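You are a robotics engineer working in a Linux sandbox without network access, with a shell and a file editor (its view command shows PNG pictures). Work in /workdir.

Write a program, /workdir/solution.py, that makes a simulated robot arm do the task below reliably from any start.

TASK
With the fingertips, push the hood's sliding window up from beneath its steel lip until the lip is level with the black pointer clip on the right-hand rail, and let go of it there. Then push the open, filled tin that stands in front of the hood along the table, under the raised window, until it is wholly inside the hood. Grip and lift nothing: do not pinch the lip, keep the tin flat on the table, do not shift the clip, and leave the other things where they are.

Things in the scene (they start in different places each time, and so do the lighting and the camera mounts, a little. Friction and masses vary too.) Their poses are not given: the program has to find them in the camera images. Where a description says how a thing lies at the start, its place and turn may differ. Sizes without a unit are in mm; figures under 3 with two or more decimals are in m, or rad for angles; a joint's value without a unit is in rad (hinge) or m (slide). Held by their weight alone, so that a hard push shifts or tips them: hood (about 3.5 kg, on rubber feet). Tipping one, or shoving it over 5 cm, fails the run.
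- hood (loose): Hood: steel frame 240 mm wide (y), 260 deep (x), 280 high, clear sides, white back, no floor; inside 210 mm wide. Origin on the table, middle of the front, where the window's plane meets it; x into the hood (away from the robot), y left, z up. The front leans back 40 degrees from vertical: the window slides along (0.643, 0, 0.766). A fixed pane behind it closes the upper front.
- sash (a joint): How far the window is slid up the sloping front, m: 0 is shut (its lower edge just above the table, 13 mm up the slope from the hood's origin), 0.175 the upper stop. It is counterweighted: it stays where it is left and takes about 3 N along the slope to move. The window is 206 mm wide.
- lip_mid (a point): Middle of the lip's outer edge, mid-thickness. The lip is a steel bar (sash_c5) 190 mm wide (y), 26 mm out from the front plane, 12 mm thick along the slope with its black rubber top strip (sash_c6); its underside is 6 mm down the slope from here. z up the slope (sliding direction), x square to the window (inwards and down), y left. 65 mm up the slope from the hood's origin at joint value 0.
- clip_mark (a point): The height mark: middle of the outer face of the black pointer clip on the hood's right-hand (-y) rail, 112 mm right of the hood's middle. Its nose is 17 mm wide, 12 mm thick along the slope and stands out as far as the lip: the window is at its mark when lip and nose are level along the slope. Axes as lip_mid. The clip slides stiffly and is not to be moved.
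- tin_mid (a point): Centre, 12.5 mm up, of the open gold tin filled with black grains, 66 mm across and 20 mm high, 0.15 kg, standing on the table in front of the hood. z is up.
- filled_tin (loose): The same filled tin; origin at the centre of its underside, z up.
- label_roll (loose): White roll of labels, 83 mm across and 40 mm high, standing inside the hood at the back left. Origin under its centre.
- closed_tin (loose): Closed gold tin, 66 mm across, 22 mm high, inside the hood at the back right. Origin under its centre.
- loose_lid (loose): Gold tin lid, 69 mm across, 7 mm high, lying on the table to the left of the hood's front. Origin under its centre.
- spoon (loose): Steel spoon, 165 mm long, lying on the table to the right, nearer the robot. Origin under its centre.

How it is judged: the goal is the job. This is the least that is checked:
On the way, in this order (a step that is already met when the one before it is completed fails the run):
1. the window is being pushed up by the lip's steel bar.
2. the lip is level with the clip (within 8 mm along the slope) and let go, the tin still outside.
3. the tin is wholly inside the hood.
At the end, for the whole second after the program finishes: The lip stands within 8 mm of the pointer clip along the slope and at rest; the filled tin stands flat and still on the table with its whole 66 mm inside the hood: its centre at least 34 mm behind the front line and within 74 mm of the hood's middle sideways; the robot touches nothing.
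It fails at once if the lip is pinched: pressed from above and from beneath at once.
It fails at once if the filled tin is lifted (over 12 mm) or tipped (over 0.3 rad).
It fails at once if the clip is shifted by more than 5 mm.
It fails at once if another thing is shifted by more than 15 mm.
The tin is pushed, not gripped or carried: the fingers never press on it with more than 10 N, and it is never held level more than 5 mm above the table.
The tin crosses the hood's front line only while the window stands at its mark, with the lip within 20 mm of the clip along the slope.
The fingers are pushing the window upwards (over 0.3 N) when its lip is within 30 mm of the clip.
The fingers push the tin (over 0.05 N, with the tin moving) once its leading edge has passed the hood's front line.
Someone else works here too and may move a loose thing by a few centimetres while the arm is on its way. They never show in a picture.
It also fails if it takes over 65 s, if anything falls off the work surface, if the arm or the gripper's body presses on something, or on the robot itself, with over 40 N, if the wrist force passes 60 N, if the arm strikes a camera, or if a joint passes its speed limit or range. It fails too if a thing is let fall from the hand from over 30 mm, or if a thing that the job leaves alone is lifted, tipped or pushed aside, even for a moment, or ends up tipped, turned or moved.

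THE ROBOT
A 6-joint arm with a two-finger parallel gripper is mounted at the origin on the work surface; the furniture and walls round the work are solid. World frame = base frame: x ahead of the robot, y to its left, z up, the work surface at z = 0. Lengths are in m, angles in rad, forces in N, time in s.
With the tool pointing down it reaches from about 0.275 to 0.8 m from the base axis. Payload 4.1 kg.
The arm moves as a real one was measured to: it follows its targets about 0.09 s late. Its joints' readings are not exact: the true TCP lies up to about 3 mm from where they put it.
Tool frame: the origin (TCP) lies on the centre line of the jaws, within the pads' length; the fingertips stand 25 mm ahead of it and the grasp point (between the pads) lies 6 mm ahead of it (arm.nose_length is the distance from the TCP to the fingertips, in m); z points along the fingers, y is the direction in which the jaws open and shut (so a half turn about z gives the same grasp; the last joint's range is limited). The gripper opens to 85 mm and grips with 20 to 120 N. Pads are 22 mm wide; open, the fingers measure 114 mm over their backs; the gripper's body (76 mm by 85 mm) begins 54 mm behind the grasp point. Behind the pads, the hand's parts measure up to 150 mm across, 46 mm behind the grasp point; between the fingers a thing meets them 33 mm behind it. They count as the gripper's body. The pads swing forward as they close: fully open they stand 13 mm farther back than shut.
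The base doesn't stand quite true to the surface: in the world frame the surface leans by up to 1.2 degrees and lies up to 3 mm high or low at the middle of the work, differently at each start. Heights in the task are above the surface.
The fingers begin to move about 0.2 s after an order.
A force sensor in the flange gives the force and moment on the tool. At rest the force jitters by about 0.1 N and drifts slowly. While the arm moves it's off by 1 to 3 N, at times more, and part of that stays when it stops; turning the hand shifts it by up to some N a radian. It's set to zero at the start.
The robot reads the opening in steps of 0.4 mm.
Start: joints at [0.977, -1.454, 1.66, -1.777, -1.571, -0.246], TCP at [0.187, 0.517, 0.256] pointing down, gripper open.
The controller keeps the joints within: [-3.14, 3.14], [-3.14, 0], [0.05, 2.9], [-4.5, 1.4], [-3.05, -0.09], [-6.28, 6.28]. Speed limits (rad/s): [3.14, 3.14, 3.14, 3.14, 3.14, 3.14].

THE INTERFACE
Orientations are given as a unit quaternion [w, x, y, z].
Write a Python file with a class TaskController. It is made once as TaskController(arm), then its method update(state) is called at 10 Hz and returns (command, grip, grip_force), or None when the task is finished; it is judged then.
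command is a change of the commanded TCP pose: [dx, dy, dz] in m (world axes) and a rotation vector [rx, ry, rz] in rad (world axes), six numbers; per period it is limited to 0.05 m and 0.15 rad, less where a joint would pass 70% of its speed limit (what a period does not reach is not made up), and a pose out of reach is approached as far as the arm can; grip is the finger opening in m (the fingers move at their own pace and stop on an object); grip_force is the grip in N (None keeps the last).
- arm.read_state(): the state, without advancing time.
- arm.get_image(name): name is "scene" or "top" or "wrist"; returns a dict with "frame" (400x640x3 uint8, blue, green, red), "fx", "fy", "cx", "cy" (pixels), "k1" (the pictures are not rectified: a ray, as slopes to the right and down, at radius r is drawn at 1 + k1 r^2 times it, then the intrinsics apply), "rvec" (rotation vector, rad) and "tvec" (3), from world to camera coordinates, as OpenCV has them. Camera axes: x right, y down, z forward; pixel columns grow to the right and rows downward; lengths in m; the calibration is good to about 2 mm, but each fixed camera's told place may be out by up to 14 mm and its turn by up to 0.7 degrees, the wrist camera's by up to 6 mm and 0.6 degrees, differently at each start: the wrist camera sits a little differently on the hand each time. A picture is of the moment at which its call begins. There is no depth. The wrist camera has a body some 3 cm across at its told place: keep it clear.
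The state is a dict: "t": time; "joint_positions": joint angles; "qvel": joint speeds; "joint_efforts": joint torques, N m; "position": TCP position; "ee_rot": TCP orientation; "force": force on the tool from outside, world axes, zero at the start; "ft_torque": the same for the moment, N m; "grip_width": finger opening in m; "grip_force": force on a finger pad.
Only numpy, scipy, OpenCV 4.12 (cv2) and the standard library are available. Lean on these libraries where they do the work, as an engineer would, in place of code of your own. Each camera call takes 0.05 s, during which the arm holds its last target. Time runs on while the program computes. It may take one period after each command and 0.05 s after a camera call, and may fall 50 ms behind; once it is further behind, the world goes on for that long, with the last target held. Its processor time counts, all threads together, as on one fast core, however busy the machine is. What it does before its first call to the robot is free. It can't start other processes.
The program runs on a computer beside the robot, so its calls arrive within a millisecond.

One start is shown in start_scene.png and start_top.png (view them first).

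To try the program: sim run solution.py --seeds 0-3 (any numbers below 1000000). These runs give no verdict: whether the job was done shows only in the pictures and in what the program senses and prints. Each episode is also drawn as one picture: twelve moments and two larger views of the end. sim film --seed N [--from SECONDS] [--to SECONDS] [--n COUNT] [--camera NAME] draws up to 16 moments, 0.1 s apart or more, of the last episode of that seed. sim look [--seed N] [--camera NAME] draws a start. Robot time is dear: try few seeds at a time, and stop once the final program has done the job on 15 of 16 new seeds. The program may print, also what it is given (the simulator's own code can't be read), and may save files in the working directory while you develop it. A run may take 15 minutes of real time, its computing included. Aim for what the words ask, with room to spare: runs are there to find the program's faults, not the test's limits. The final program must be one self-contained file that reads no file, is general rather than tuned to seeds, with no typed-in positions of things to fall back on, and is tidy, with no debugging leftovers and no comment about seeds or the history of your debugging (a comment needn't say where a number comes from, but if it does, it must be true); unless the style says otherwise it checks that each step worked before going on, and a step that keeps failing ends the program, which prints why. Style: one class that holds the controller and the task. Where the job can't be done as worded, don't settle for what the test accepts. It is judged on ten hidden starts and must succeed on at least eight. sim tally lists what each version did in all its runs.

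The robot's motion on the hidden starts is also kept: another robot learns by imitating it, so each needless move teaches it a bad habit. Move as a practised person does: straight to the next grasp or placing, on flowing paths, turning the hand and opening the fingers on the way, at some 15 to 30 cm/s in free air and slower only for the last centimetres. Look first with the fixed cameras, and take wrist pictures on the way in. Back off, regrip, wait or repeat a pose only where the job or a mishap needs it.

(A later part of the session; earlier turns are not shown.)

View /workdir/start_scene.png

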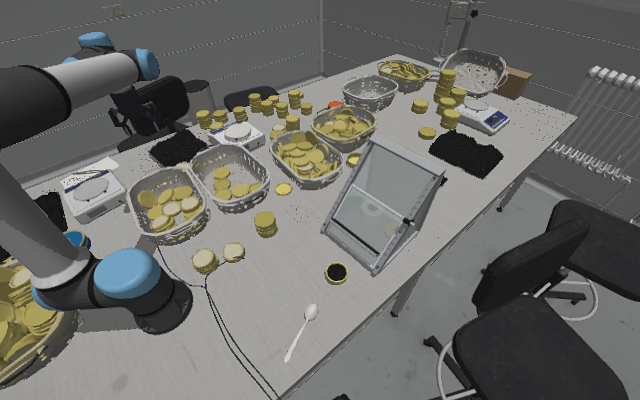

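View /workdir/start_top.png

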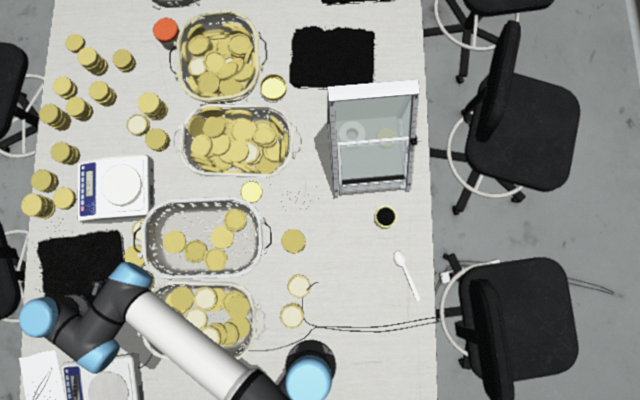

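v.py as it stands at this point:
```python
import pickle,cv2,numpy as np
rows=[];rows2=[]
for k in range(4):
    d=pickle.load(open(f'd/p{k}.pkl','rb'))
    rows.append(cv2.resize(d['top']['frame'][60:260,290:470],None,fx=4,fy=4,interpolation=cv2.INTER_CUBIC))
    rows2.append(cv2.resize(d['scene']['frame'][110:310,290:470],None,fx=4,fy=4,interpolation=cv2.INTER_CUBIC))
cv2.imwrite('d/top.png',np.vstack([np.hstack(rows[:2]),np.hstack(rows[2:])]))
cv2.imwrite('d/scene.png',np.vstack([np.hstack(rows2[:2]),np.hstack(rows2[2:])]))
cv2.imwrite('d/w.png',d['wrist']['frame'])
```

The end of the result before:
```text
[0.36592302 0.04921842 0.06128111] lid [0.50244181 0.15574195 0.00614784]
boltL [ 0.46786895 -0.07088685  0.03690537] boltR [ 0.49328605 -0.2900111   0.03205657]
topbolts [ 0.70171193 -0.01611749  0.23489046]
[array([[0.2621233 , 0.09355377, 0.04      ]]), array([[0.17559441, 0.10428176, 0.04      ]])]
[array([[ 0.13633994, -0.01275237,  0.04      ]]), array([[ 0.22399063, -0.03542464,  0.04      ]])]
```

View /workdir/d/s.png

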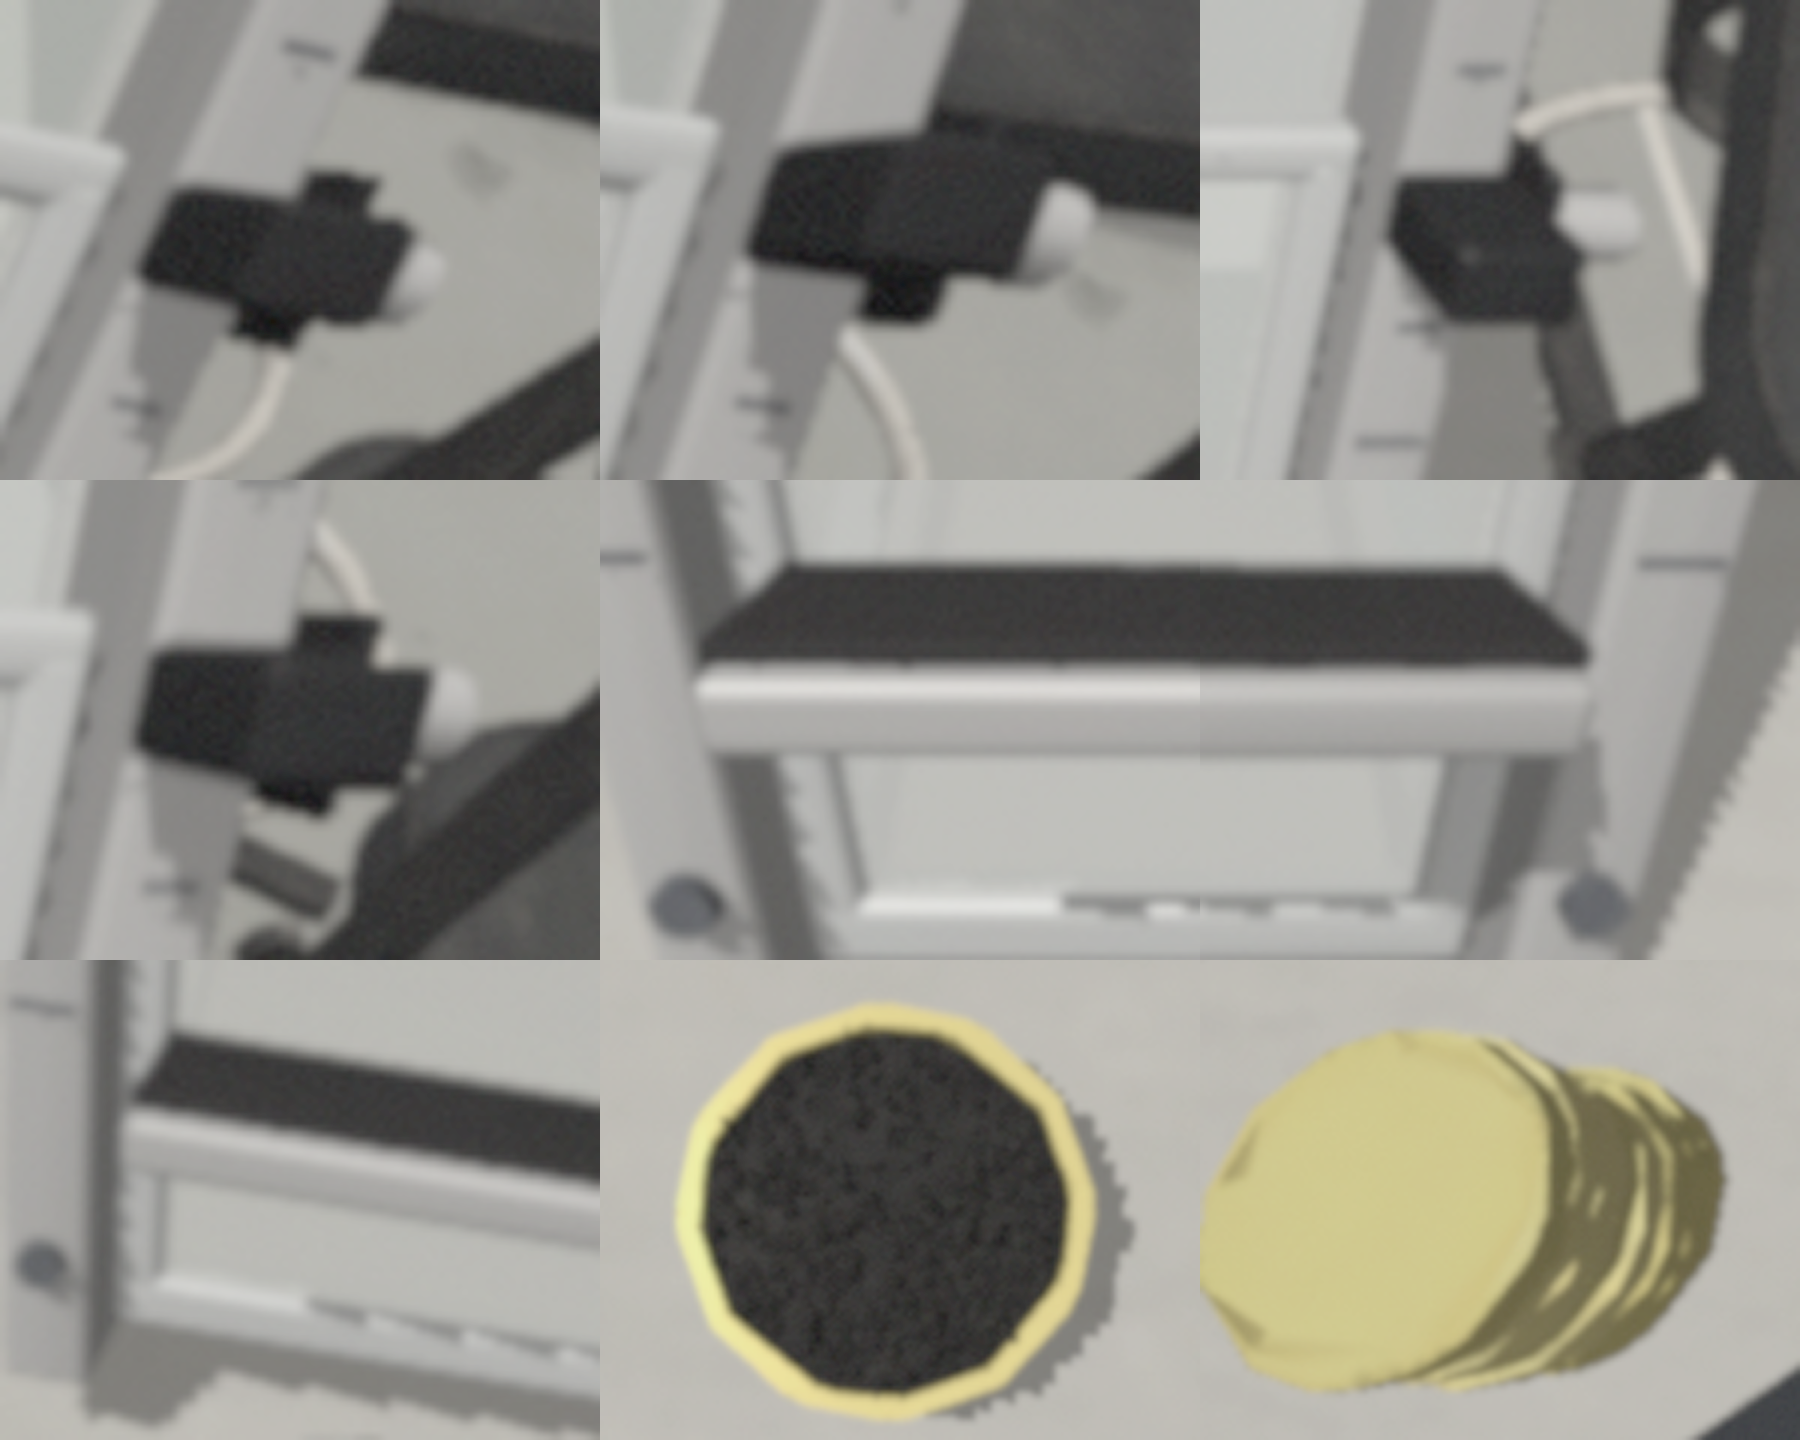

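```bash
cd /workdir; cat > solution.py <<'E'
"""Slide the hood's window up to its clip, then push the filled tin in under it.

The fixed cameras give a first fix.  The wrist camera, whose mount is calibrated on the
finger pads, refines it on the way in and guides both pushes, made with shut fingertips.

The arm's shoulder can strike the basket beside the base when the base joint turns far to
the right.  So the wrist is kept to the left of the work and the hand leans in from there.
"""
from itertools import product

import cv2
import numpy as np
from scipy.spatial.transform import Rotation

UP = np.array([0.0, 0.0, 1.0])

# Hood frame: x into the hood, y left, z up.
SLOPE = np.array([0.643, 0.0, 0.766])       # the way the window slides
OUTWARD = np.array([-0.766, 0.0, 0.643])    # square to the window, out of the hood
LEFT = np.array([0.0, 1.0, 0.0])
LIP_OUT = 0.026                             # lip's outer edge from the window's plane
LIP_HALF = 0.006                            # half the lip's thickness
LIP_HEIGHT = 0.07                           # above the table, the window about shut
LIP_LENGTH = 0.19
CLIP_SIDE = -0.112
# Boxes about lip_mid or clip_mark, as ranges (outward, left, up the slope).
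STRIP_BOX = ((-0.024, -0.001), (-0.095, 0.095), (0.0045, 0.006))
NOSE_BOX = ((-0.014, 0.0), (-0.0085, 0.0085), (-0.006, 0.006))
TIN_RADIUS, TIN_HEIGHT = 0.033, 0.020
GRAINS_ACROSS = 0.046

# Hand and arm.
PAD_HALF, PAD_LENGTH, PAD_RUBBER = 0.011, 0.0375, 0.002
TIP_HALF = 0.008                            # half the shut fingertips' thickness
OPEN_SETBACK = 0.013                        # open pads stand this much farther back
GRIP, GRIP_FORCE = 0.001, 20.0
WRIST_TO_TIP = 0.273                        # fingertips from the wrist's centre
WRIST_OFFSET = 0.1333                       # wrist's centre to the left of the arm's plane
BASE_LIMIT = -0.24                          # base angle at which the shoulder is still clear
MAX_LEAN = np.sin(np.radians(62))           # any flatter and the hand nears the table
# Convex pieces that cover the shut hand in the wrist picture: (x, half width, z) from the tip.
HAND_PIECES = (((0.013, 0.010, 0.001), (0.013, 0.018, -0.012), (0.013, 0.022, -0.05),
                (-0.03, 0.022, -0.05)),
               ((0.016, 0.024, -0.033), (0.022, 0.04, -0.05), (0.022, 0.072, -0.085),
                (-0.03, 0.072, -0.085)))

# The job.
PUSH_SIDE = 0.06                            # where the lip is pushed, left of its middle
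PUSH_DEPTH = 0.013                          # how far the fingertips reach under it
GAP = 0.010                                 # left before a thing is touched
TIP_CLEARANCE = 0.007                       # above the table while pushing the tin
TIN_DEPTH = 0.058                           # goal for the tin's centre behind the front line
LEVEL = 0.004                               # lip counts as level within this
FORCE_LIMIT = 18.0
PERIOD = 0.1
FREE_SPEED, LIP_SPEED, TIN_SPEED, TOUCH_SPEED = 0.30, 0.14, 0.10, 0.04
ACCELERATION = 0.45
TRIES = 3


class TaskController:
    def __init__(self, arm):
        self.arm = arm
        self.state = None
        self.tip = self.hand = None         # commanded fingertip position and hand rotation
        self.speed = 0.0
        self.maps = {}
        self.mount = np.zeros(3)            # wrist camera's true place less its told one
        self.lip = self.lip_info = None     # lip_mid's x, y, z, yaw, roll; inverse covariance
        self.rise = None                    # from the lip to the clip, along the slope
        self.tin = self.tin_info = None     # centre of the tin's underside
        self.steps = self._task()

    def update(self, state):
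        self.state = state
        try:
            return next(self.steps, None)
        except RuntimeError as why:
            print(f"Stopped at {state['t']:.1f} s: {why}")
            return None

    # ------------------------------------------------------------------ pictures

    def _view(self, name):
        """Take a picture; return it rectified, with its camera and where the fingertips were."""
        tip, hand = self._tool_pose(self.arm.read_state())
        image = self.arm.get_image(name)
        K = np.array([[image["fx"], 0, image["cx"]], [0, image["fy"], image["cy"]], [0, 0, 1]])
        if name not in self.maps:
            self.maps[name] = cv2.initUndistortRectifyMap(
                K, np.array([image["k1"], 0, 0, 0]), None, K, image["frame"].shape[1::-1],
                cv2.CV_32FC1)
        blue, green, red = cv2.split(cv2.remap(
            image["frame"].astype(np.float32), *self.maps[name], cv2.INTER_LINEAR))
        grey = (blue + green + red) / 3
        black, light = np.percentile(grey[::4, ::4], [2, 80])
        R = cv2.Rodrigues(np.asarray(image["rvec"], float))[0]
        view = {"K": K, "R": R, "at": -R.T @ np.ravel(image["tvec"]), "tip": tip, "hand": hand,
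                "dark": ((light - grey) / (light - black)).astype(np.float32),
                "gold": ((np.minimum(red, green) - blue) / (0.5 * light)).astype(np.float32),
                "free": np.ones(grey.shape, np.uint8)}
        if name == "wrist":
            view["at"] += hand @ self.mount
            for piece in HAND_PIECES:
                corners = np.vstack([piece, np.multiply(piece, [1, -1, 1])]) @ hand.T + tip
                outline = cv2.convexHull(self._project(view, corners).astype(np.int32))
                cv2.fillConvexPoly(view["free"], outline, 0)
        return view

    @staticmethod
    def _project(view, points):
        pixels = (points - view["at"]) @ (view["K"] @ view["R"]).T
        return pixels[:, :2] / np.maximum(pixels[:, 2:], 1e-3)

    @staticmethod
    def _rays(view, pixels):
        return np.c_[pixels, np.ones(len(pixels))] @ np.linalg.inv(view["K"]).T @ view["R"]

    def _blobs(self, view, z):
        """Black patches, as if lying at height z: (pixels, centre, width, length, yaw)."""
        for level in (0.67, 0.8, 0.52):
            mask = (view["dark"] > level).astype(np.uint8) & view["free"]
            count, labels, stats, _ = cv2.connectedComponentsWithStats(mask)
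            for i in range(1, count):
                left, top, width, height, area = stats[i]
                if not 15 < area < 20000:
                    continue
                box = labels[top:top + height, left:left + width]
                pixels = np.argwhere(box == i)[:, ::-1] + (left, top)
                rays = self._rays(view, pixels)
                if rays[:, 2].max() > -0.1:
                    continue
                points = view["at"] + rays * ((z - view["at"][2]) / rays[:, 2:])
                centre, size, angle = cv2.minAreaRect(points[:, :2].astype(np.float32))
                across = np.radians(angle + 90 * (size[0] > size[1]))
                yaw = (across + np.pi / 2) % np.pi - np.pi / 2
                yield pixels, np.r_[centre, z], min(size), max(size), yaw

    def _fit(self, view, channel, shape, start, info, reaches):
        """Fit the outlines of the convex bodies shape(x) to where a channel falls off.

        start and info are the prior on x; reaches are the search ranges in pixels, one a
        round.  Returns x, its inverse covariance and the share of the outline that matched.
        """
        x = start.copy()
        for reach in reaches:
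            bodies = shape(x)
            corners = self._project(view, np.vstack(bodies))
            if np.abs(corners).max() > 2000:
                return start, info, 0.0
            first, last, base = [], [], 0
            for body in bodies:
                hull = cv2.convexHull(corners[base:base + len(body)].astype(np.float32),
                                      returnPoints=False).ravel() + base
                first += list(hull)
                last += list(np.roll(hull, -1))
                base += len(body)
            sides = corners[last] - corners[first]
            lengths = np.linalg.norm(sides, axis=1)
            counts = np.clip(np.round(lengths / 3), 1, 20).astype(int)
            side = np.repeat(np.arange(len(counts)), counts)
            share = np.concatenate([(np.arange(n) + 0.5) / n for n in counts])[:, None]
            first, last = np.take(first, side), np.take(last, side)
            normals = sides[side, ::-1] * (1, -1) / lengths[side, None]

            def samples(params):
                pixels = self._project(view, np.vstack(shape(params)))
                return (1 - share) * pixels[first] + share * pixels[last]

            points = samples(x)
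            offsets, found, visible = self._edges(view, channel, points, normals, reach)
            jacobian = np.stack([((samples(x + 1e-4 * e) - points) * normals).sum(1) / 1e-4
                                 for e in np.eye(len(x))], axis=1)
            change = np.zeros(len(x))
            for scale in np.geomspace(reach, 0.7, 5):
                miss = offsets - jacobian @ change
                weighted = jacobian.T * (found / (1 + (miss / scale) ** 2) ** 2)
                posterior = info + weighted @ jacobian
                change = np.linalg.solve(posterior, weighted @ offsets + info @ (start - x))
            x = x + change
        matched = found & (np.abs(offsets - jacobian @ change) < 1.5)
        return x, posterior, matched.sum() / max(visible.sum(), 0.5 * len(points))

    @staticmethod
    def _edges(view, channel, points, normals, reach):
        """Along each normal, the offset of the steepest fall from a high value."""
        steps = np.arange(-reach - 3, reach + 4)
        grid = (points[:, None] + steps[:, None] * normals[:, None]).astype(np.float32)
        profile = cv2.remap(view[channel], grid, None, cv2.INTER_LINEAR)
        free = cv2.remap(view["free"], grid, None, cv2.INTER_NEAREST)[:, 3:-3] > 0
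        fall = profile[:, 1:-3] - profile[:, 3:-1]
        before, here, after = fall[:, :-2], fall[:, 1:-1], fall[:, 2:]
        peaks = free & (here > before) & (here >= after) & (here > 0.05)
        rank = peaks * here * np.clip(profile[:, 1:-5], 0, 1) ** 3
        best = np.arange(len(points)), rank.argmax(1)
        bend = np.maximum(2 * here[best] - before[best] - after[best], 1e-6)
        found = rank[best] > 0
        offsets = best[1] - reach + found * 0.5 * (after[best] - before[best]) / bend
        return offsets, found, free[:, reach]

    @staticmethod
    def _info(*sigmas):
        return np.diag(1 / np.square(sigmas))

    def _loosen(self, info, *sigmas):
        return np.linalg.inv(np.linalg.inv(info) + np.linalg.inv(self._info(*sigmas)))

    # ------------------------------------------------------------------ things

    @staticmethod
    def _axes(lip):
        return Rotation.from_euler("ZX", lip[3:]).as_matrix()

    def _hood_box(self, lip, box, offset=0.0):
        corners = np.array(list(product(*box))) @ np.array([OUTWARD, LEFT, SLOPE]) + offset
        return corners @ self._axes(lip).T + lip[:3]

    @staticmethod
    def _tin_shape(tin):
        angles = np.linspace(0, 2 * np.pi, 24, endpoint=False)
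        ring = tin + (TIN_RADIUS - 0.0005) * np.c_[np.cos(angles), np.sin(angles), 0 * angles]
        return [np.vstack([ring, ring + TIN_HEIGHT * UP])]

    def _calibrate_mount(self):
        """Find the wrist camera's place on the hand from the open pads in its picture."""
        view = self._view("wrist")
        view["free"][:] = 1
        half = self.state["grip_width"] / 2
        pads = [np.array(list(product((-PAD_HALF, PAD_HALF),
                                      (sign * half, sign * (half + PAD_RUBBER)),
                                      (-OPEN_SETBACK, -OPEN_SETBACK - PAD_LENGTH))))
                for sign in (-1, 1)]
        mount, _, match = self._fit(
            view, "dark", lambda x: [(pad - x) @ view["hand"].T + view["tip"] for pad in pads],
            np.zeros(3), self._info(0.004, 0.004, 0.004), (14, 8, 4, 2))
        if match > 0.35:
            self.mount = mount
        return match > 0.35

    def _find_lip(self, view, z):
        """Rough pose of the lip: a black bar of its length that lies across the table."""
        for _, centre, width, length, yaw in self._blobs(view, z):
            if (abs(length - LIP_LENGTH) < 0.025 and 0.006 < width < 0.04 and abs(yaw) < 0.6
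                    and self._in_reach(centre)):
                return np.r_[centre, yaw, 0.0]
        return None

    def _find_clip(self, view):
        """Rough distance up the slope from the lip to the black patch on the right rail."""
        axes = self._axes(self.lip)
        rail = self.lip[:3] + axes @ (CLIP_SIDE * LEFT - 0.008 * OUTWARD)
        for pixels, _, width, length, _ in self._blobs(view, self.lip[2] + 0.1):
            if width > 0.01 and length < 0.045:
                ray = self._rays(view, pixels).mean(0)
                (rise, _), miss = np.linalg.lstsq(
                    np.c_[axes @ SLOPE, -ray], view["at"] - rail, rcond=None)[:2]
                if miss[0] < 0.012 ** 2 and 0.04 < rise < 0.2:
                    return rise
        return None

    def _find_tin(self, view, table):
        """Rough place of the tin: a round black patch of its size with a gold rim."""
        for _, centre, width, length, _ in self._blobs(view, table + TIN_HEIGHT):
            if width > 0.8 * GRAINS_ACROSS and length < 2 * TIN_RADIUS and self._in_reach(centre):
                tin = centre - TIN_HEIGHT * UP
                rim = self._project(view, self._tin_shape(tin)[0][24:] * 0.92 + 0.08 * centre)
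                gold = cv2.remap(view["gold"], rim[None].astype(np.float32), None,
                                 cv2.INTER_LINEAR)
                if np.median(gold) > 0.2:
                    return tin
        return None

    @staticmethod
    def _in_reach(point):
        return point[0] > 0 and 0.275 < np.hypot(*point[:2]) < 0.8
E
cat > t1.py <<'E'
import pickle,cv2,numpy as np,time
from solution import *
import solution as S
np.set_printoptions(precision=4,suppress=True,linewidth=170)
class Arm:
    nose_length=.025
    def read_state(s): return s.st
    def get_image(s,n): return s.d[n]
if not hasattr(TaskController,'_task'):
    TaskController._task=lambda s:None
    def tp(s,st):
        R=Rotation.from_quat(st['ee_rot'],scalar_first=True).as_matrix();return st['position']+.025*R[:,2],R
    TaskController._tool_pose=tp
def mk(d,st):
    a=Arm();a.d=d;a.st=st;c=TaskController(a);c.state=st;return c
if __name__=='__main__':
  M=[]
  for k in range(20):
    d=pickle.load(open(f'd/p{k}.pkl','rb'));c=mk(d,d['st']);f=c._fit;m=[]
    c._fit=lambda *a:(m.append(f(*a)),m[-1])[1]
    t=time.time();c._calibrate_mount();t1=time.time()
    v=c._view('top');c.lip=c._find_lip(v,.07);r=c._find_clip(v);tin=c._find_tin(v,0);t2=time.time()
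    v=c._view('scene');M.append(c.mount)
    print(k,c.mount*1e3,round(m[0][2],2),c.lip,r and round(r,4),tin,'|',c._find_lip(v,.07),c._find_tin(v,0),round(t1-t,3),round(t2-t1,3))
  print(np.mean(M,0),np.std(M,0))
E
OMP_NUM_THREADS=1 python3 t1.py
```

```text
0 [ 3.7934 -2.2886  1.5189] 0.56 [ 0.5465 -0.1331  0.07    0.1177  0.    ] 0.1233 [ 0.4376 -0.0984  0.    ] | [ 0.5381 -0.1337  0.07    0.1095  0.    ] [ 0.4295 -0.0952  0.    ] 0.043 0.041
1 [2.9153 3.8609 1.826 ] 0.61 [ 0.5729 -0.0911  0.07   -0.1169  0.    ] 0.1132 [ 0.4554 -0.0365  0.    ] | [ 0.588  -0.1094  0.07   -0.1149  0.    ] [ 0.4709 -0.0565  0.    ] 0.029 0.036
2 [ 5.1929 -0.8207  0.5994] 0.51 [ 0.5225 -0.1783  0.07    0.1096  0.    ] 0.1154 [ 0.3998 -0.1969  0.    ] | [ 0.5028 -0.1655  0.07    0.0927  0.    ] [ 0.3823 -0.1927  0.    ] 0.017 0.046
3 [ 0.1635 -0.3888  3.3322] 0.58 [ 0.598  -0.1407  0.07    0.0268  0.    ] 0.1097 [ 0.4819 -0.1784  0.    ] | [ 0.5879 -0.1317  0.07    0.0325  0.    ] [ 0.4775 -0.1677  0.    ] 0.014 0.032
4 [-0.6741 -0.2185 -3.8604] 0.53 [ 0.5821 -0.1194  0.07    0.0271  0.    ] 0.1039 [ 0.455  -0.1332  0.    ] | [ 0.5865 -0.12    0.07    0.0432  0.    ] [ 0.4603 -0.1344  0.    ] 0.014 0.044
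5 [-3.5021 -1.495  -1.4969] 0.43 [ 0.5917 -0.1292  0.07   -0.0755  0.    ] 0.1083 [ 0.4722 -0.1662  0.    ] | [ 0.5902 -0.135   0.07   -0.0607  0.    ] [ 0.4755 -0.1697  0.    ] 0.017 0.048
6 [ 0.7333 -2.0428  5.1689] 0.53 [ 0.588  -0.149   0.07   -0.0316  0.    ] 0.1002 [ 0.4578 -0.1609  0.    ] | [ 0.598  -0.1261  0.07   -0.0233  0.    ] [ 0.4653 -0.1449  0.    ] 0.024 0.058
7 [0.7254 1.5436 2.2903] 0.55 [ 0.5986 -0.1052  0.07   -0.0785  0.    ] 0.1202 [ 0.467  -0.0619  0.    ] | [ 0.5843 -0.1065  0.07   -0.1189  0.    ] [ 0.4561 -0.0601  0.    ] 0.017 0.044
8 [2.0329 2.0846 2.2   ] 0.52 [ 0.5216 -0.1834  0.07    0.081   0.    ] 0.091 [ 0.3887 -0.2074  0.    ] | [ 0.5351 -0.1736  0.07    0.087   0.    ] [ 0.4018 -0.2044  0.    ] 0.014 0.043
9 [ 0.5334 -2.5371  2.095 ] 0.6 [ 0.5752 -0.2603  0.07   -0.1001  0.    ] 0.0929 [ 0.4496 -0.2379  0.    ] | [ 0.5588 -0.2524  0.07   -0.0936  0.    ] [ 0.4306 -0.2343  0.    ] 0.014 0.045
10 [ 4.2244  3.592  -1.7859] 0.57 [ 0.5333 -0.1338  0.07   -0.0823  0.    ] 0.1008 [ 0.3923 -0.1572  0.    ] | [ 0.5463 -0.1226  0.07   -0.0878  0.    ] [ 0.4003 -0.1517  0.    ] 0.014 0.028
11 [ 5.5581 -1.6585 -0.6251] 0.52 [ 0.5357 -0.1036  0.07   -0.1378  0.    ] 0.1297 [ 0.4032 -0.123   0.    ] | [ 0.5353 -0.1149  0.07   -0.1331  0.    ] [ 0.4066 -0.1314  0.    ] 0.014 0.041
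12 [-1.3753  0.2565  4.6652] 0.48 [ 0.62   -0.1124  0.07    0.0232  0.    ] 0.0873 [ 0.479  -0.0918  0.    ] | [ 0.6221 -0.1266  0.07    0.0555  0.    ] [ 0.4785 -0.1069  0.    ] 0.014 0.043
13 [ 0.6776 -3.0916  3.2614] 0.57 [ 0.6133 -0.0908  0.07   -0.0773  0.    ] 0.1327 [ 0.4975 -0.132   0.    ] | [ 0.5926 -0.1022  0.07   -0.0748  0.    ] [ 0.4808 -0.1389  0.    ] 0.015 0.029
14 [ 3.0638 -1.5785  1.656 ] 0.56 [ 0.5536 -0.1024  0.07    0.1185  0.    ] 0.1041 [ 0.4335 -0.0953  0.    ] | [ 0.5533 -0.0984  0.07    0.1122  0.    ] [ 0.4306 -0.095   0.    ] 0.018 0.032
15 [-0.7572  5.29    4.2928] 0.61 [ 0.5203 -0.1668  0.07   -0.1376  0.    ] 0.088 [ 0.4002 -0.1661  0.    ] | [ 0.5142 -0.1813  0.07   -0.155   0.    ] [ 0.3953 -0.1808  0.    ] 0.015 0.045
16 [3.4543 0.9389 3.7459] 0.61 [ 0.5595 -0.1076  0.07    0.071   0.    ] 0.1104 [ 0.4169 -0.0696  0.    ] | [ 0.5703 -0.0863  0.07    0.0711  0.    ] [ 0.4284 -0.0535  0.    ] 0.016 0.045
17 [-2.967   1.0586  3.994 ] 0.53 [ 0.523  -0.1231  0.07   -0.0811  0.    ] 0.1059 [ 0.407  -0.0978  0.    ] | [ 0.5399 -0.1257  0.07   -0.0757  0.    ] [ 0.4257 -0.0986  0.    ] 0.015 0.042
18 [ 4.027  -0.9677  4.9358] 0.53 [ 0.6066 -0.1448  0.07   -0.1323  0.    ] 0.0946 [ 0.4814 -0.1202  0.    ] | [ 0.6134 -0.1506  0.07   -0.1432  0.    ] [ 0.4831 -0.1337  0.    ] 0.014 0.039
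19 [ 2.123   3.1931 -0.227 ] 0.6 [ 0.5734 -0.1757  0.07   -0.1295  0.    ] 0.1153 [ 0.4646 -0.1578  0.    ] | [ 0.5469 -0.1882  0.07   -0.131   0.    ] [ 0.4386 -0.1694  0.    ] 0.015 0.035
[0.0015 0.0002 0.0019] [0.0025 0.0023 0.0024]
```

```bash
cd /workdir; cat > t2.py <<'E'
from t1 import *
Q=pickle.load(open('d/q0.pkl','rb'))
c=mk({'wrist':Q[2]},Q[2]['st']);c._calibrate_mount();c.mount-=[.0015,0,.0019];print(c.mount)
def ov(v,fr,bodies):
    for b in bodies:
        cv2.polylines(fr,[(cv2.convexHull(c._project(v,b).astype(np.float32))*3+1).astype(np.int32)],True,(0,0,255))
for i in range(9,29):
    c.arm.d={'wrist':Q[i]};c.arm.st=Q[i]['st'];v=c._view('wrist');t=time.time()
    l=c._find_lip(v,.078);s=''
    if l is not None:
        x,I,m=c._fit(v,'dark',lambda x:[c._hood_box(x,STRIP_BOX)],l,c._info(.02,.02,.015,.1,.012),(12,6,3,2))
        s+=f'{x} {m:.2f} {np.sqrt(np.diag(np.linalg.inv(I)))[:3]*1e3}'
        g,I,m=c._fit(v,'dark',lambda g:[c._hood_box(x,NOSE_BOX,g[0]*SLOPE+g[1]*OUTWARD+(CLIP_SIDE+g[2])*LEFT)],np.array([.1154,0,0]),c._info(.005,.002,.002),(8,4,2))
        s+=f' clip {g} {m:.2f}'
    l=c._find_tin(v,0)
    if l is not None:
        x,I,m=c._fit(v,'gold',c._tin_shape,l,c._info(.02,.02,.01),(8,4,2));s+=f' tin {x} {m:.2f}'
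    print(i,s,round(time.time()-t,3))
E
OMP_NUM_THREADS=1 python3 t2.py
```

```text
[ 0.0037 -0.0008 -0.0013]
9 [ 0.5451  0.2173  0.0849 -0.0255 -0.001 ] 0.52 [1.3651 0.8068 2.3058] clip [ 0.1171 -0.0006  0.0017] 0.11 0.078
10 [ 0.4936 -0.175   0.0684  0.1022 -0.0014] 0.87 [2.7843 5.4931 8.7392] clip [0.1154 0.     0.    ] 0.00 0.048
11 [ 0.4965 -0.1842  0.0655  0.1066 -0.0025] 1.00 [0.8928 1.5022 2.6941] clip [0.1154 0.     0.    ] 0.00 0.04
12 [ 0.4904 -0.1677  0.0842  0.1107 -0.0031] 0.92 [0.7098 0.9362 1.9853] clip [ 0.1147  0.0015 -0.0016] 0.16 0.042
13 [ 0.4914 -0.1712  0.0823  0.1074 -0.0019] 0.92 [0.5738 0.6094 1.4371] clip [ 0.1107  0.0017 -0.0022] 0.26 0.056
14 [ 0.496  -0.1783  0.0719  0.104   0.0005] 1.00 [0.4218 0.6148 0.9625] clip [ 0.1147  0.0014 -0.0023] 0.23 0.058
15 [ 0.4956 -0.1777  0.0732  0.1043  0.0009] 0.98 [0.3487 0.6929 0.6933] clip [ 0.1155  0.0008 -0.0014] 0.09 0.055
16 [ 0.4952 -0.1774  0.0741  0.1047  0.0013] 0.98 [0.3122 0.7384 0.5506] clip [ 0.1165  0.0007 -0.0014] 0.36 0.066
17 [ 0.4952 -0.1775  0.0742  0.1055  0.0024] 1.00 [0.265  0.7448 0.4485] clip [ 0.1156  0.0015 -0.0023] 0.46 0.072
18 [ 0.4951 -0.1775  0.0744  0.1048  0.0016] 0.98 [0.2806 0.7743 0.4638] clip [ 0.114   0.0016 -0.0024] 0.38 0.05
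19 [ 0.4953 -0.1775  0.0745  0.1053  0.0017] 1.00 [0.2393 0.7147 0.433 ] clip [ 0.1128  0.0008 -0.001 ] 0.26 0.045
20  0.049
21  0.042
22  0.041
23  0.036
24 [ 0.4963 -0.1734  0.0611  0.1076  0.0005] 0.85 [0.4502 0.7586 1.7437] clip [ 0.11    0.0011 -0.002 ] 0.30 0.043
25 [ 0.495  -0.1773  0.0728  0.1029  0.0009] 0.98 [0.5756 0.6885 0.9348] clip [0.1154 0.     0.    ] 0.00 0.04
26  tin [ 0.3874 -0.1988  0.0008] 1.00 0.04
27 [ 0.4469 -0.1832  0.0785  0.0967  0.0002] 0.31 [ 8.8958  7.5111 12.1982] clip [0.1154 0.     0.    ] 0.00 tin [ 0.3876 -0.1989  0.0001] 1.00 0.04
28 [ 0.4462 -0.1814  0.0791  0.0938 -0.    ] 0.47 [ 8.6454  7.3984 11.5127] clip [0.1154 0.     0.    ] 0.00 tin [ 0.3877 -0.1989  0.0002] 1.00 0.038
```

```bash
cd /workdir; cat > t3.py <<'E'
from t1 import *
Q=pickle.load(open('d/q0.pkl','rb'))
c=mk({'wrist':Q[2]},Q[2]['st']);c._calibrate_mount();c.mount-=[.0015,0,.0019]
def crop(v,bodies,at,f=7,w=70,h=56):
    g=np.clip(1-v['dark'],0,1)**.6*255;u=c._project(v,at[None])[0];o=(u-[w/2,h/2])
    im=cv2.warpAffine(g,np.array([[f,0,-o[0]*f],[0,f,-o[1]*f]]),(w*f,h*f),flags=cv2.INTER_CUBIC);im=cv2.cvtColor(np.clip(im,0,255).astype(np.uint8),cv2.COLOR_GRAY2BGR)
    for b in bodies: cv2.polylines(im,[((cv2.convexHull(c._project(v,b).astype(np.float32))-o)*f).astype(np.int32)],True,(0,0,255))
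    return im
if __name__=='__main__':
  x=np.array([.4953,-.1775,.0742,.105,.0015]);rows=[[],[],[]]
  for i,j in zip((13,14,20,22),(12,13,18,24)):
    c.arm.d={'wrist':Q[i]};c.arm.st=Q[i]['st'];v=c._view('wrist');b=c._hood_box(x,NOSE_BOX,.115*SLOPE+CLIP_SIDE*LEFT)
    rows[0].append(crop(v,[b],b.mean(0)))
    c.arm.d={'wrist':Q[j]};c.arm.st=Q[j]['st'];v=c._view('wrist');b=c._hood_box(x,STRIP_BOX)
    rows[1].append(crop(v,[b],b[[0,4]].mean(0)));rows[2].append(crop(v,[b],b[[2,6]].mean(0)))
  cv2.imwrite('d/s.png',np.vstack([np.hstack(r) for r in rows]))
E
python3 t3.py
```

View /workdir/d/s.png

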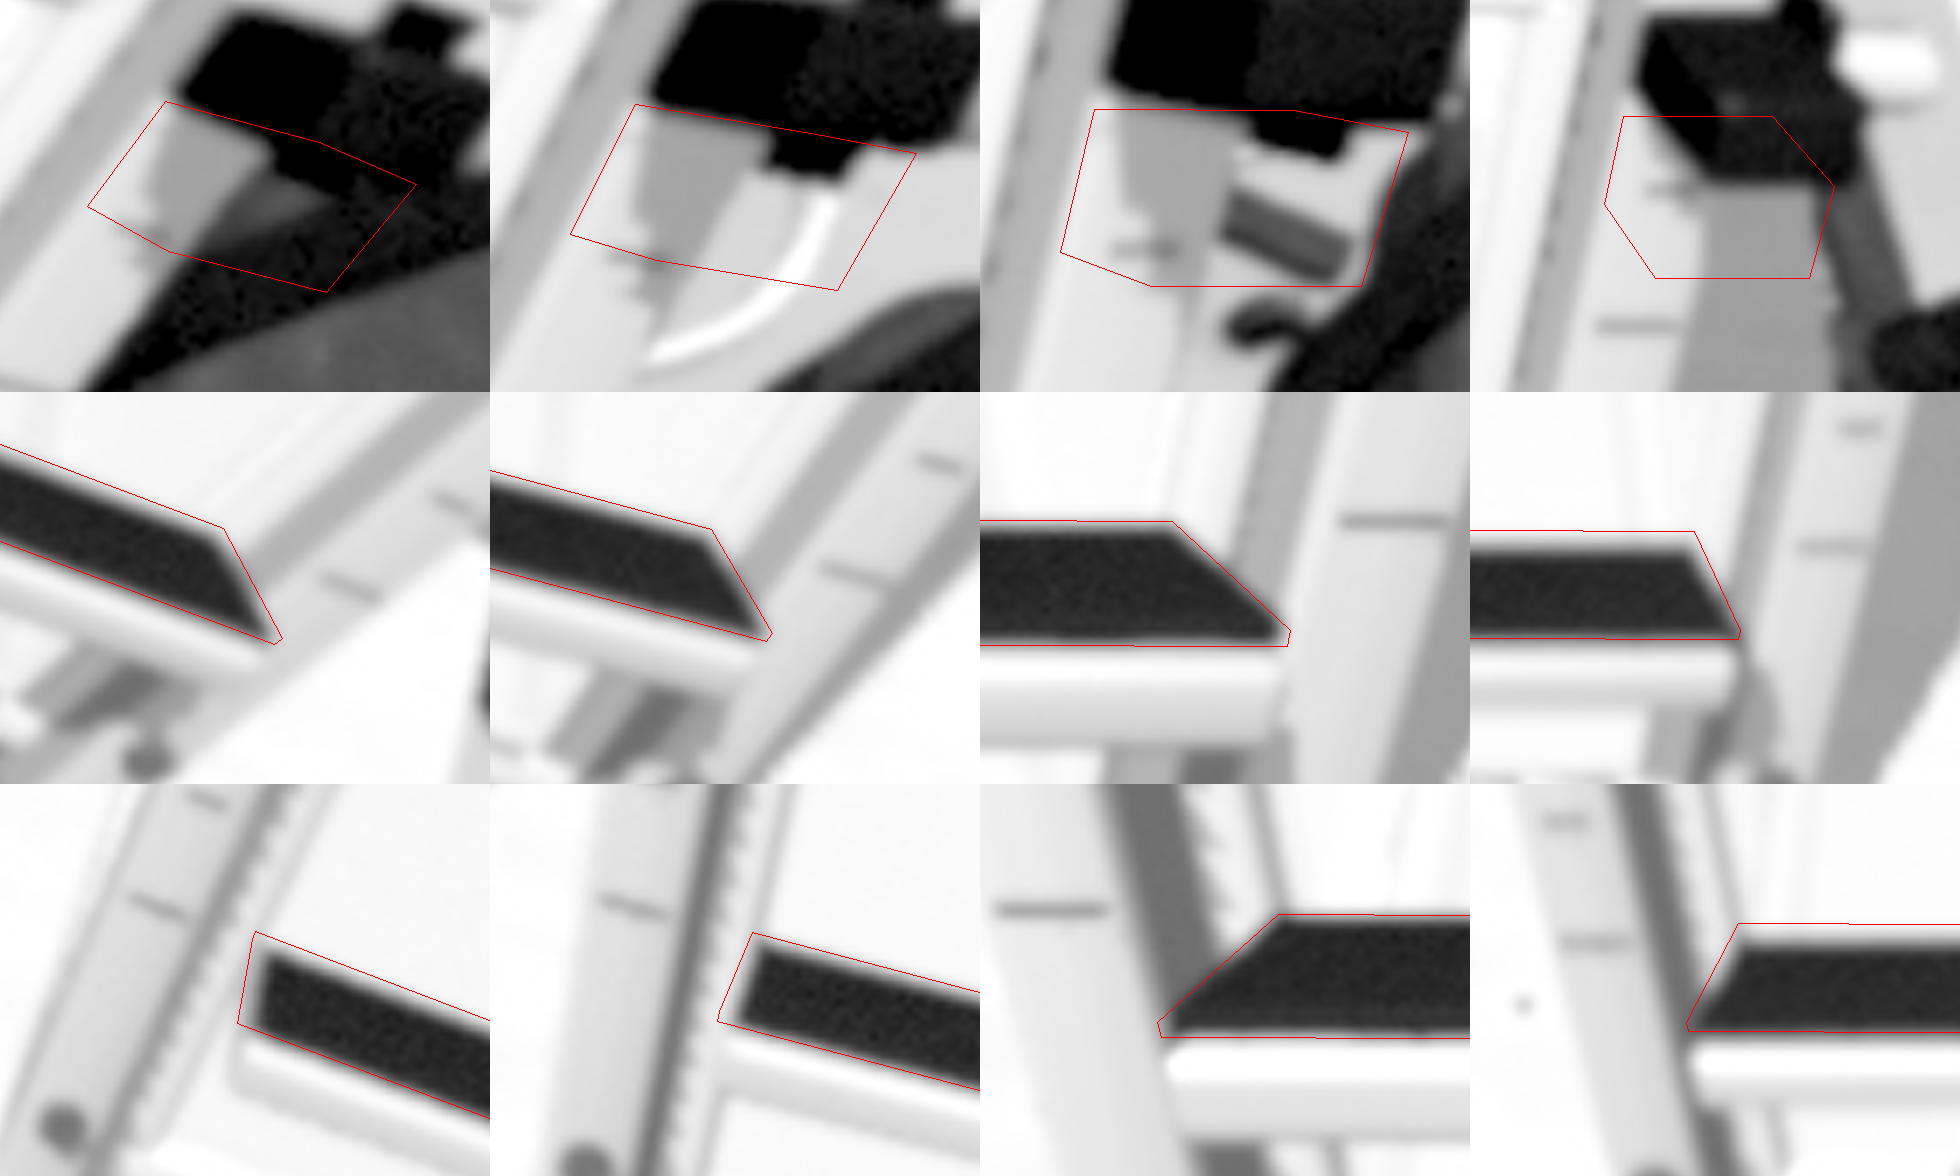

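```bash
cd /workdir; cat > t4.py <<'E'
from t3 import *
from scipy.optimize import least_squares
def edgepts(v,ch,b,reach=4):
    h=cv2.convexHull(c._project(v,b).astype(np.float32))[:,0];P=[];N=[]
    for a,e in zip(h,np.roll(h,-1,0)):
        L=np.linalg.norm(e-a);n=int(np.clip(L/1.5,1,15))
        if L<3 and ch=='dark':continue
        for t in np.linspace(.15,.85,n):P.append(a+t*(e-a));N.append((e-a)[::-1]*(1,-1)/L)
    P=np.array(P);N=np.array(N);o,f,vis=c._edges(v,ch,P,N,reach);return (P+o[:,None]*N)[f&vis]
def sd(v,b,P):
    u=c._project(v,b);h=u[cv2.convexHull(u.astype(np.float32),returnPoints=False).ravel()];s=np.roll(h,-1,0)-h;n=s[:,::-1]*(1,-1)/np.linalg.norm(s,axis=1)[:,None]
    return ((P[:,None]-h)*n).sum(2).max(1)
V={}
for i in range(10,29):c.arm.d={'wrist':Q[i]};c.arm.st=Q[i]['st'];V[i]=c._view('wrist')
def strip(p):return c._hood_box(p[:5],((-p[5],-.001),(-p[6],p[6]),(.006-p[7],.006)))
def nose(p):return c._hood_box(p[:5],((-p[10],p[11]),(-.0085,.0085),(-.006,.006)),p[9]*SLOPE+(CLIP_SIDE+p[12])*LEFT)
p=np.array([.4953,-.1775,.0742,.105,.0015,.023,.095,.0015,0,.126,.014,0,0])
for it in range(3):
    E=[(i,strip,edgepts(V[i],'dark',strip(p))) for i in(11,12,13,14,15,16,17,18,19,25)]+[(i,nose,edgepts(V[i],'dark',nose(p))) for i in(13,14,15,20,21,22)]
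    r=least_squares(lambda p:np.concatenate([sd(V[i],f(p),P)-p[8] for i,f,P in E]),p,loss='cauchy',f_scale=.4,x_scale=[1,1,1,5,5,1,1,1,1000,1,1,1,1]);p=r.x;print(p)
for i,f,P in E:e=sd(V[i],f(p),P)-p[8];print(i,len(e),np.median(abs(e)).round(2),np.median(e).round(2))
rows=[[],[]]
for i,j in zip((13,14,20,22),(12,13,18,24)):
    b=nose(p);rows[0].append(crop(V[i],[b],b.mean(0)));b=strip(p);rows[1].append(crop(V[j],[b],b[[2,6]].mean(0)))
cv2.imwrite('d/s.png',np.vstack([np.hstack(r) for r in rows]))
E
python3 t4.py
```

View /workdir/d/s.png

```text
[ 0.4937 -0.1775  0.0777  0.1039 -0.0009  0.0249  0.0939  0.0021 -0.8814  0.1246  0.0234 -0.0036 -0.003 ]
[ 0.4935 -0.1775  0.0777  0.1043 -0.0007  0.0253  0.094   0.002  -0.9617  0.1247  0.0236 -0.0036 -0.003 ]
[ 0.4935 -0.1775  0.0778  0.104  -0.0013  0.0252  0.094   0.0021 -0.9644  0.1246  0.0237 -0.0036 -0.003 ]
11 52 1.04 -0.93
12 50 0.48 -0.42
13 50 0.13 -0.08
14 51 0.09 -0.01
15 54 0.15 -0.0
16 58 0.13 0.03
17 64 0.11 -0.05
18 64 0.12 0.03
19 60 0.41 0.29
25 48 1.09 -0.78
13 67 0.34 -0.2
14 69 0.22 0.17
15 76 0.12 -0.08
20 81 0.96 0.08
21 70 0.59 -0.1
22 69 0.35 0.24
```

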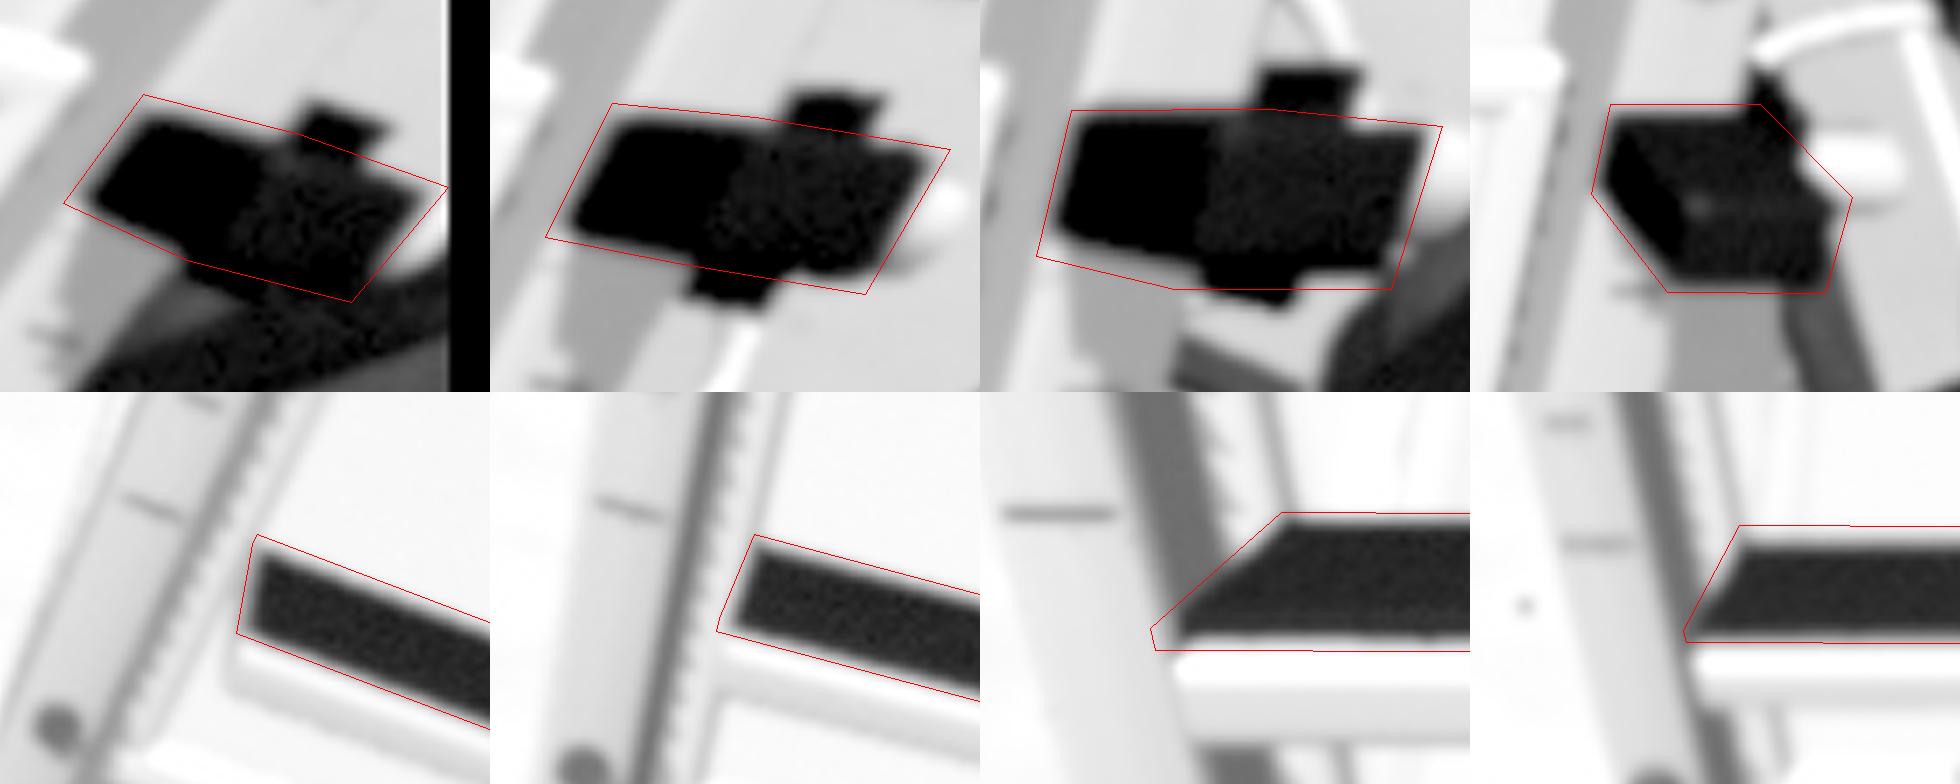

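```bash
cd /workdir; python3 - <<'E'
s=open('solution.py').read()
s=s.replace('''        profile = cv2.remap(view[channel], grid, None, cv2.INTER_LINEAR)
''','''        profile = cv2.remap(view[channel], grid, None, cv2.INTER_LINEAR)
        linear = cv2.remap(view["linear " + channel], grid, None, cv2.INTER_LINEAR)
''').replace("fall = profile[:, 1:-3] - profile[:, 3:-1]","fall = linear[:, 1:-3] - linear[:, 3:-1]").replace("(here > 0.05)","(here > 0.03)")
s=s.replace("rank = peaks * here * np.clip","rank = peaks * np.sqrt(np.abs(here)) * np.clip")
a=s.index("        blue, green, red = cv2.split");b=s.index("        if name == \"wrist\":")
s=s[:a]+'''        frame = cv2.remap(image["frame"], *self.maps[name], cv2.INTER_LINEAR)
        black, light = np.percentile(frame[::4, ::4].mean(2), [2, 80])
        R = cv2.Rodrigues(np.asarray(image["rvec"], float))[0]
        view = {"K": K, "R": R, "at": -R.T @ np.ravel(image["tvec"]), "tip": tip, "hand": hand,
                "free": np.ones(frame.shape[:2], np.uint8)}
        # Things are told apart in the picture's own tones, edges are placed in linear light.
        for prefix, gamma in (("", 1.0), ("linear ", 2.2)):
            tones = ((np.arange(256) / light) ** gamma).astype(np.float32)
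            blue, green, red = cv2.split(cv2.LUT(frame, tones))
            span = float(1 - (black / light) ** gamma)
            view[prefix + "dark"] = (1 - (blue + green + red) / 3) / span
            view[prefix + "gold"] = 2 * (np.minimum(red, green) - blue)
'''+s[b:]
open('solution.py','w').write(s)
E
sed -i 's/;c.mount-=\[.0015,0,.0019\]//' t2.py t3.py; sed -i 's/((-p\[5\],-.001)/((-p[5],0)/; s/-.1775,.0742,.105/-.1775,.0742,.105/' t4.py; python3 t1.py | cut -c1-40; python3 t4.py
```

```text
0 [ 3.3341 -2.2299  0.889 ] 0.66 [ 0.546
1 [2.6532 3.8972 0.4827] 0.62 [ 0.5729 -
2 [ 4.6638 -0.7763 -1.3302] 0.64 [ 0.522
3 [-0.2147 -0.4231  2.0037] 0.65 [ 0.598
4 [-0.9051 -0.2437 -4.8338] 0.62 [ 0.582
5 [-3.954  -1.4719 -3.0223] 0.59 [ 0.591
6 [ 0.2857 -2.0399  3.538 ] 0.64 [ 0.588
7 [0.3473 1.5389 0.8862] 0.64 [ 0.5986 -
8 [1.5654 2.1386 0.4771] 0.64 [ 0.5216 -
9 [ 0.3175 -2.5355  1.0493] 0.64 [ 0.575
10 [ 3.8143  3.5857 -3.3668] 0.62 [ 0.53
11 [ 5.0547 -1.6005 -3.081 ] 0.65 [ 0.53
12 [-1.8103  0.2542  3.2649] 0.63 [ 0.62
13 [ 0.4555 -3.0463  2.0126] 0.67 [ 0.61
14 [ 2.8817 -1.5826  0.5852] 0.65 [ 0.55
15 [-0.8998  5.2936  3.3752] 0.64 [ 0.52
16 [3.2735 0.9876 2.6226] 0.64 [ 0.5595 
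17 [-3.3545  1.0755  2.9889] 0.65 [ 0.52
18 [ 3.5938 -0.9217  3.6309] 0.66 [ 0.60
19 [ 1.7971  3.0916 -0.5526] 0.65 [ 0.57
[0.0011 0.0002 0.0006] [0.0025 0.0023 0.
[ 0.4955 -0.1783  0.0715  0.1121  0.0164  0.0215  0.0948 -0.0037 -0.2859  0.13    0.0159  0.0037 -0.0008]
[ 0.4941 -0.1773  0.0748  0.1057 -0.0019  0.023   0.0939 -0.0027 -0.2497  0.1272  0.0214 -0.0015 -0.0034]
[ 0.4937 -0.1776  0.076   0.1058  0.0013  0.0253  0.0945 -0.0016 -0.2771  0.1269  0.0224 -0.0023 -0.0028]
11 50 1.16 -1.16
12 50 0.61 -0.61
13 49 0.19 -0.16
14 50 0.14 -0.11
15 57 0.17 -0.04
16 60 0.15 0.03
17 64 0.14 0.05
18 64 0.18 0.11
19 64 0.34 0.27
25 51 0.99 -0.71
13 59 0.3 -0.12
14 67 0.23 0.19
15 69 0.1 -0.02
20 81 1.08 0.01
21 69 0.56 -0.1
22 65 0.33 0.25
```

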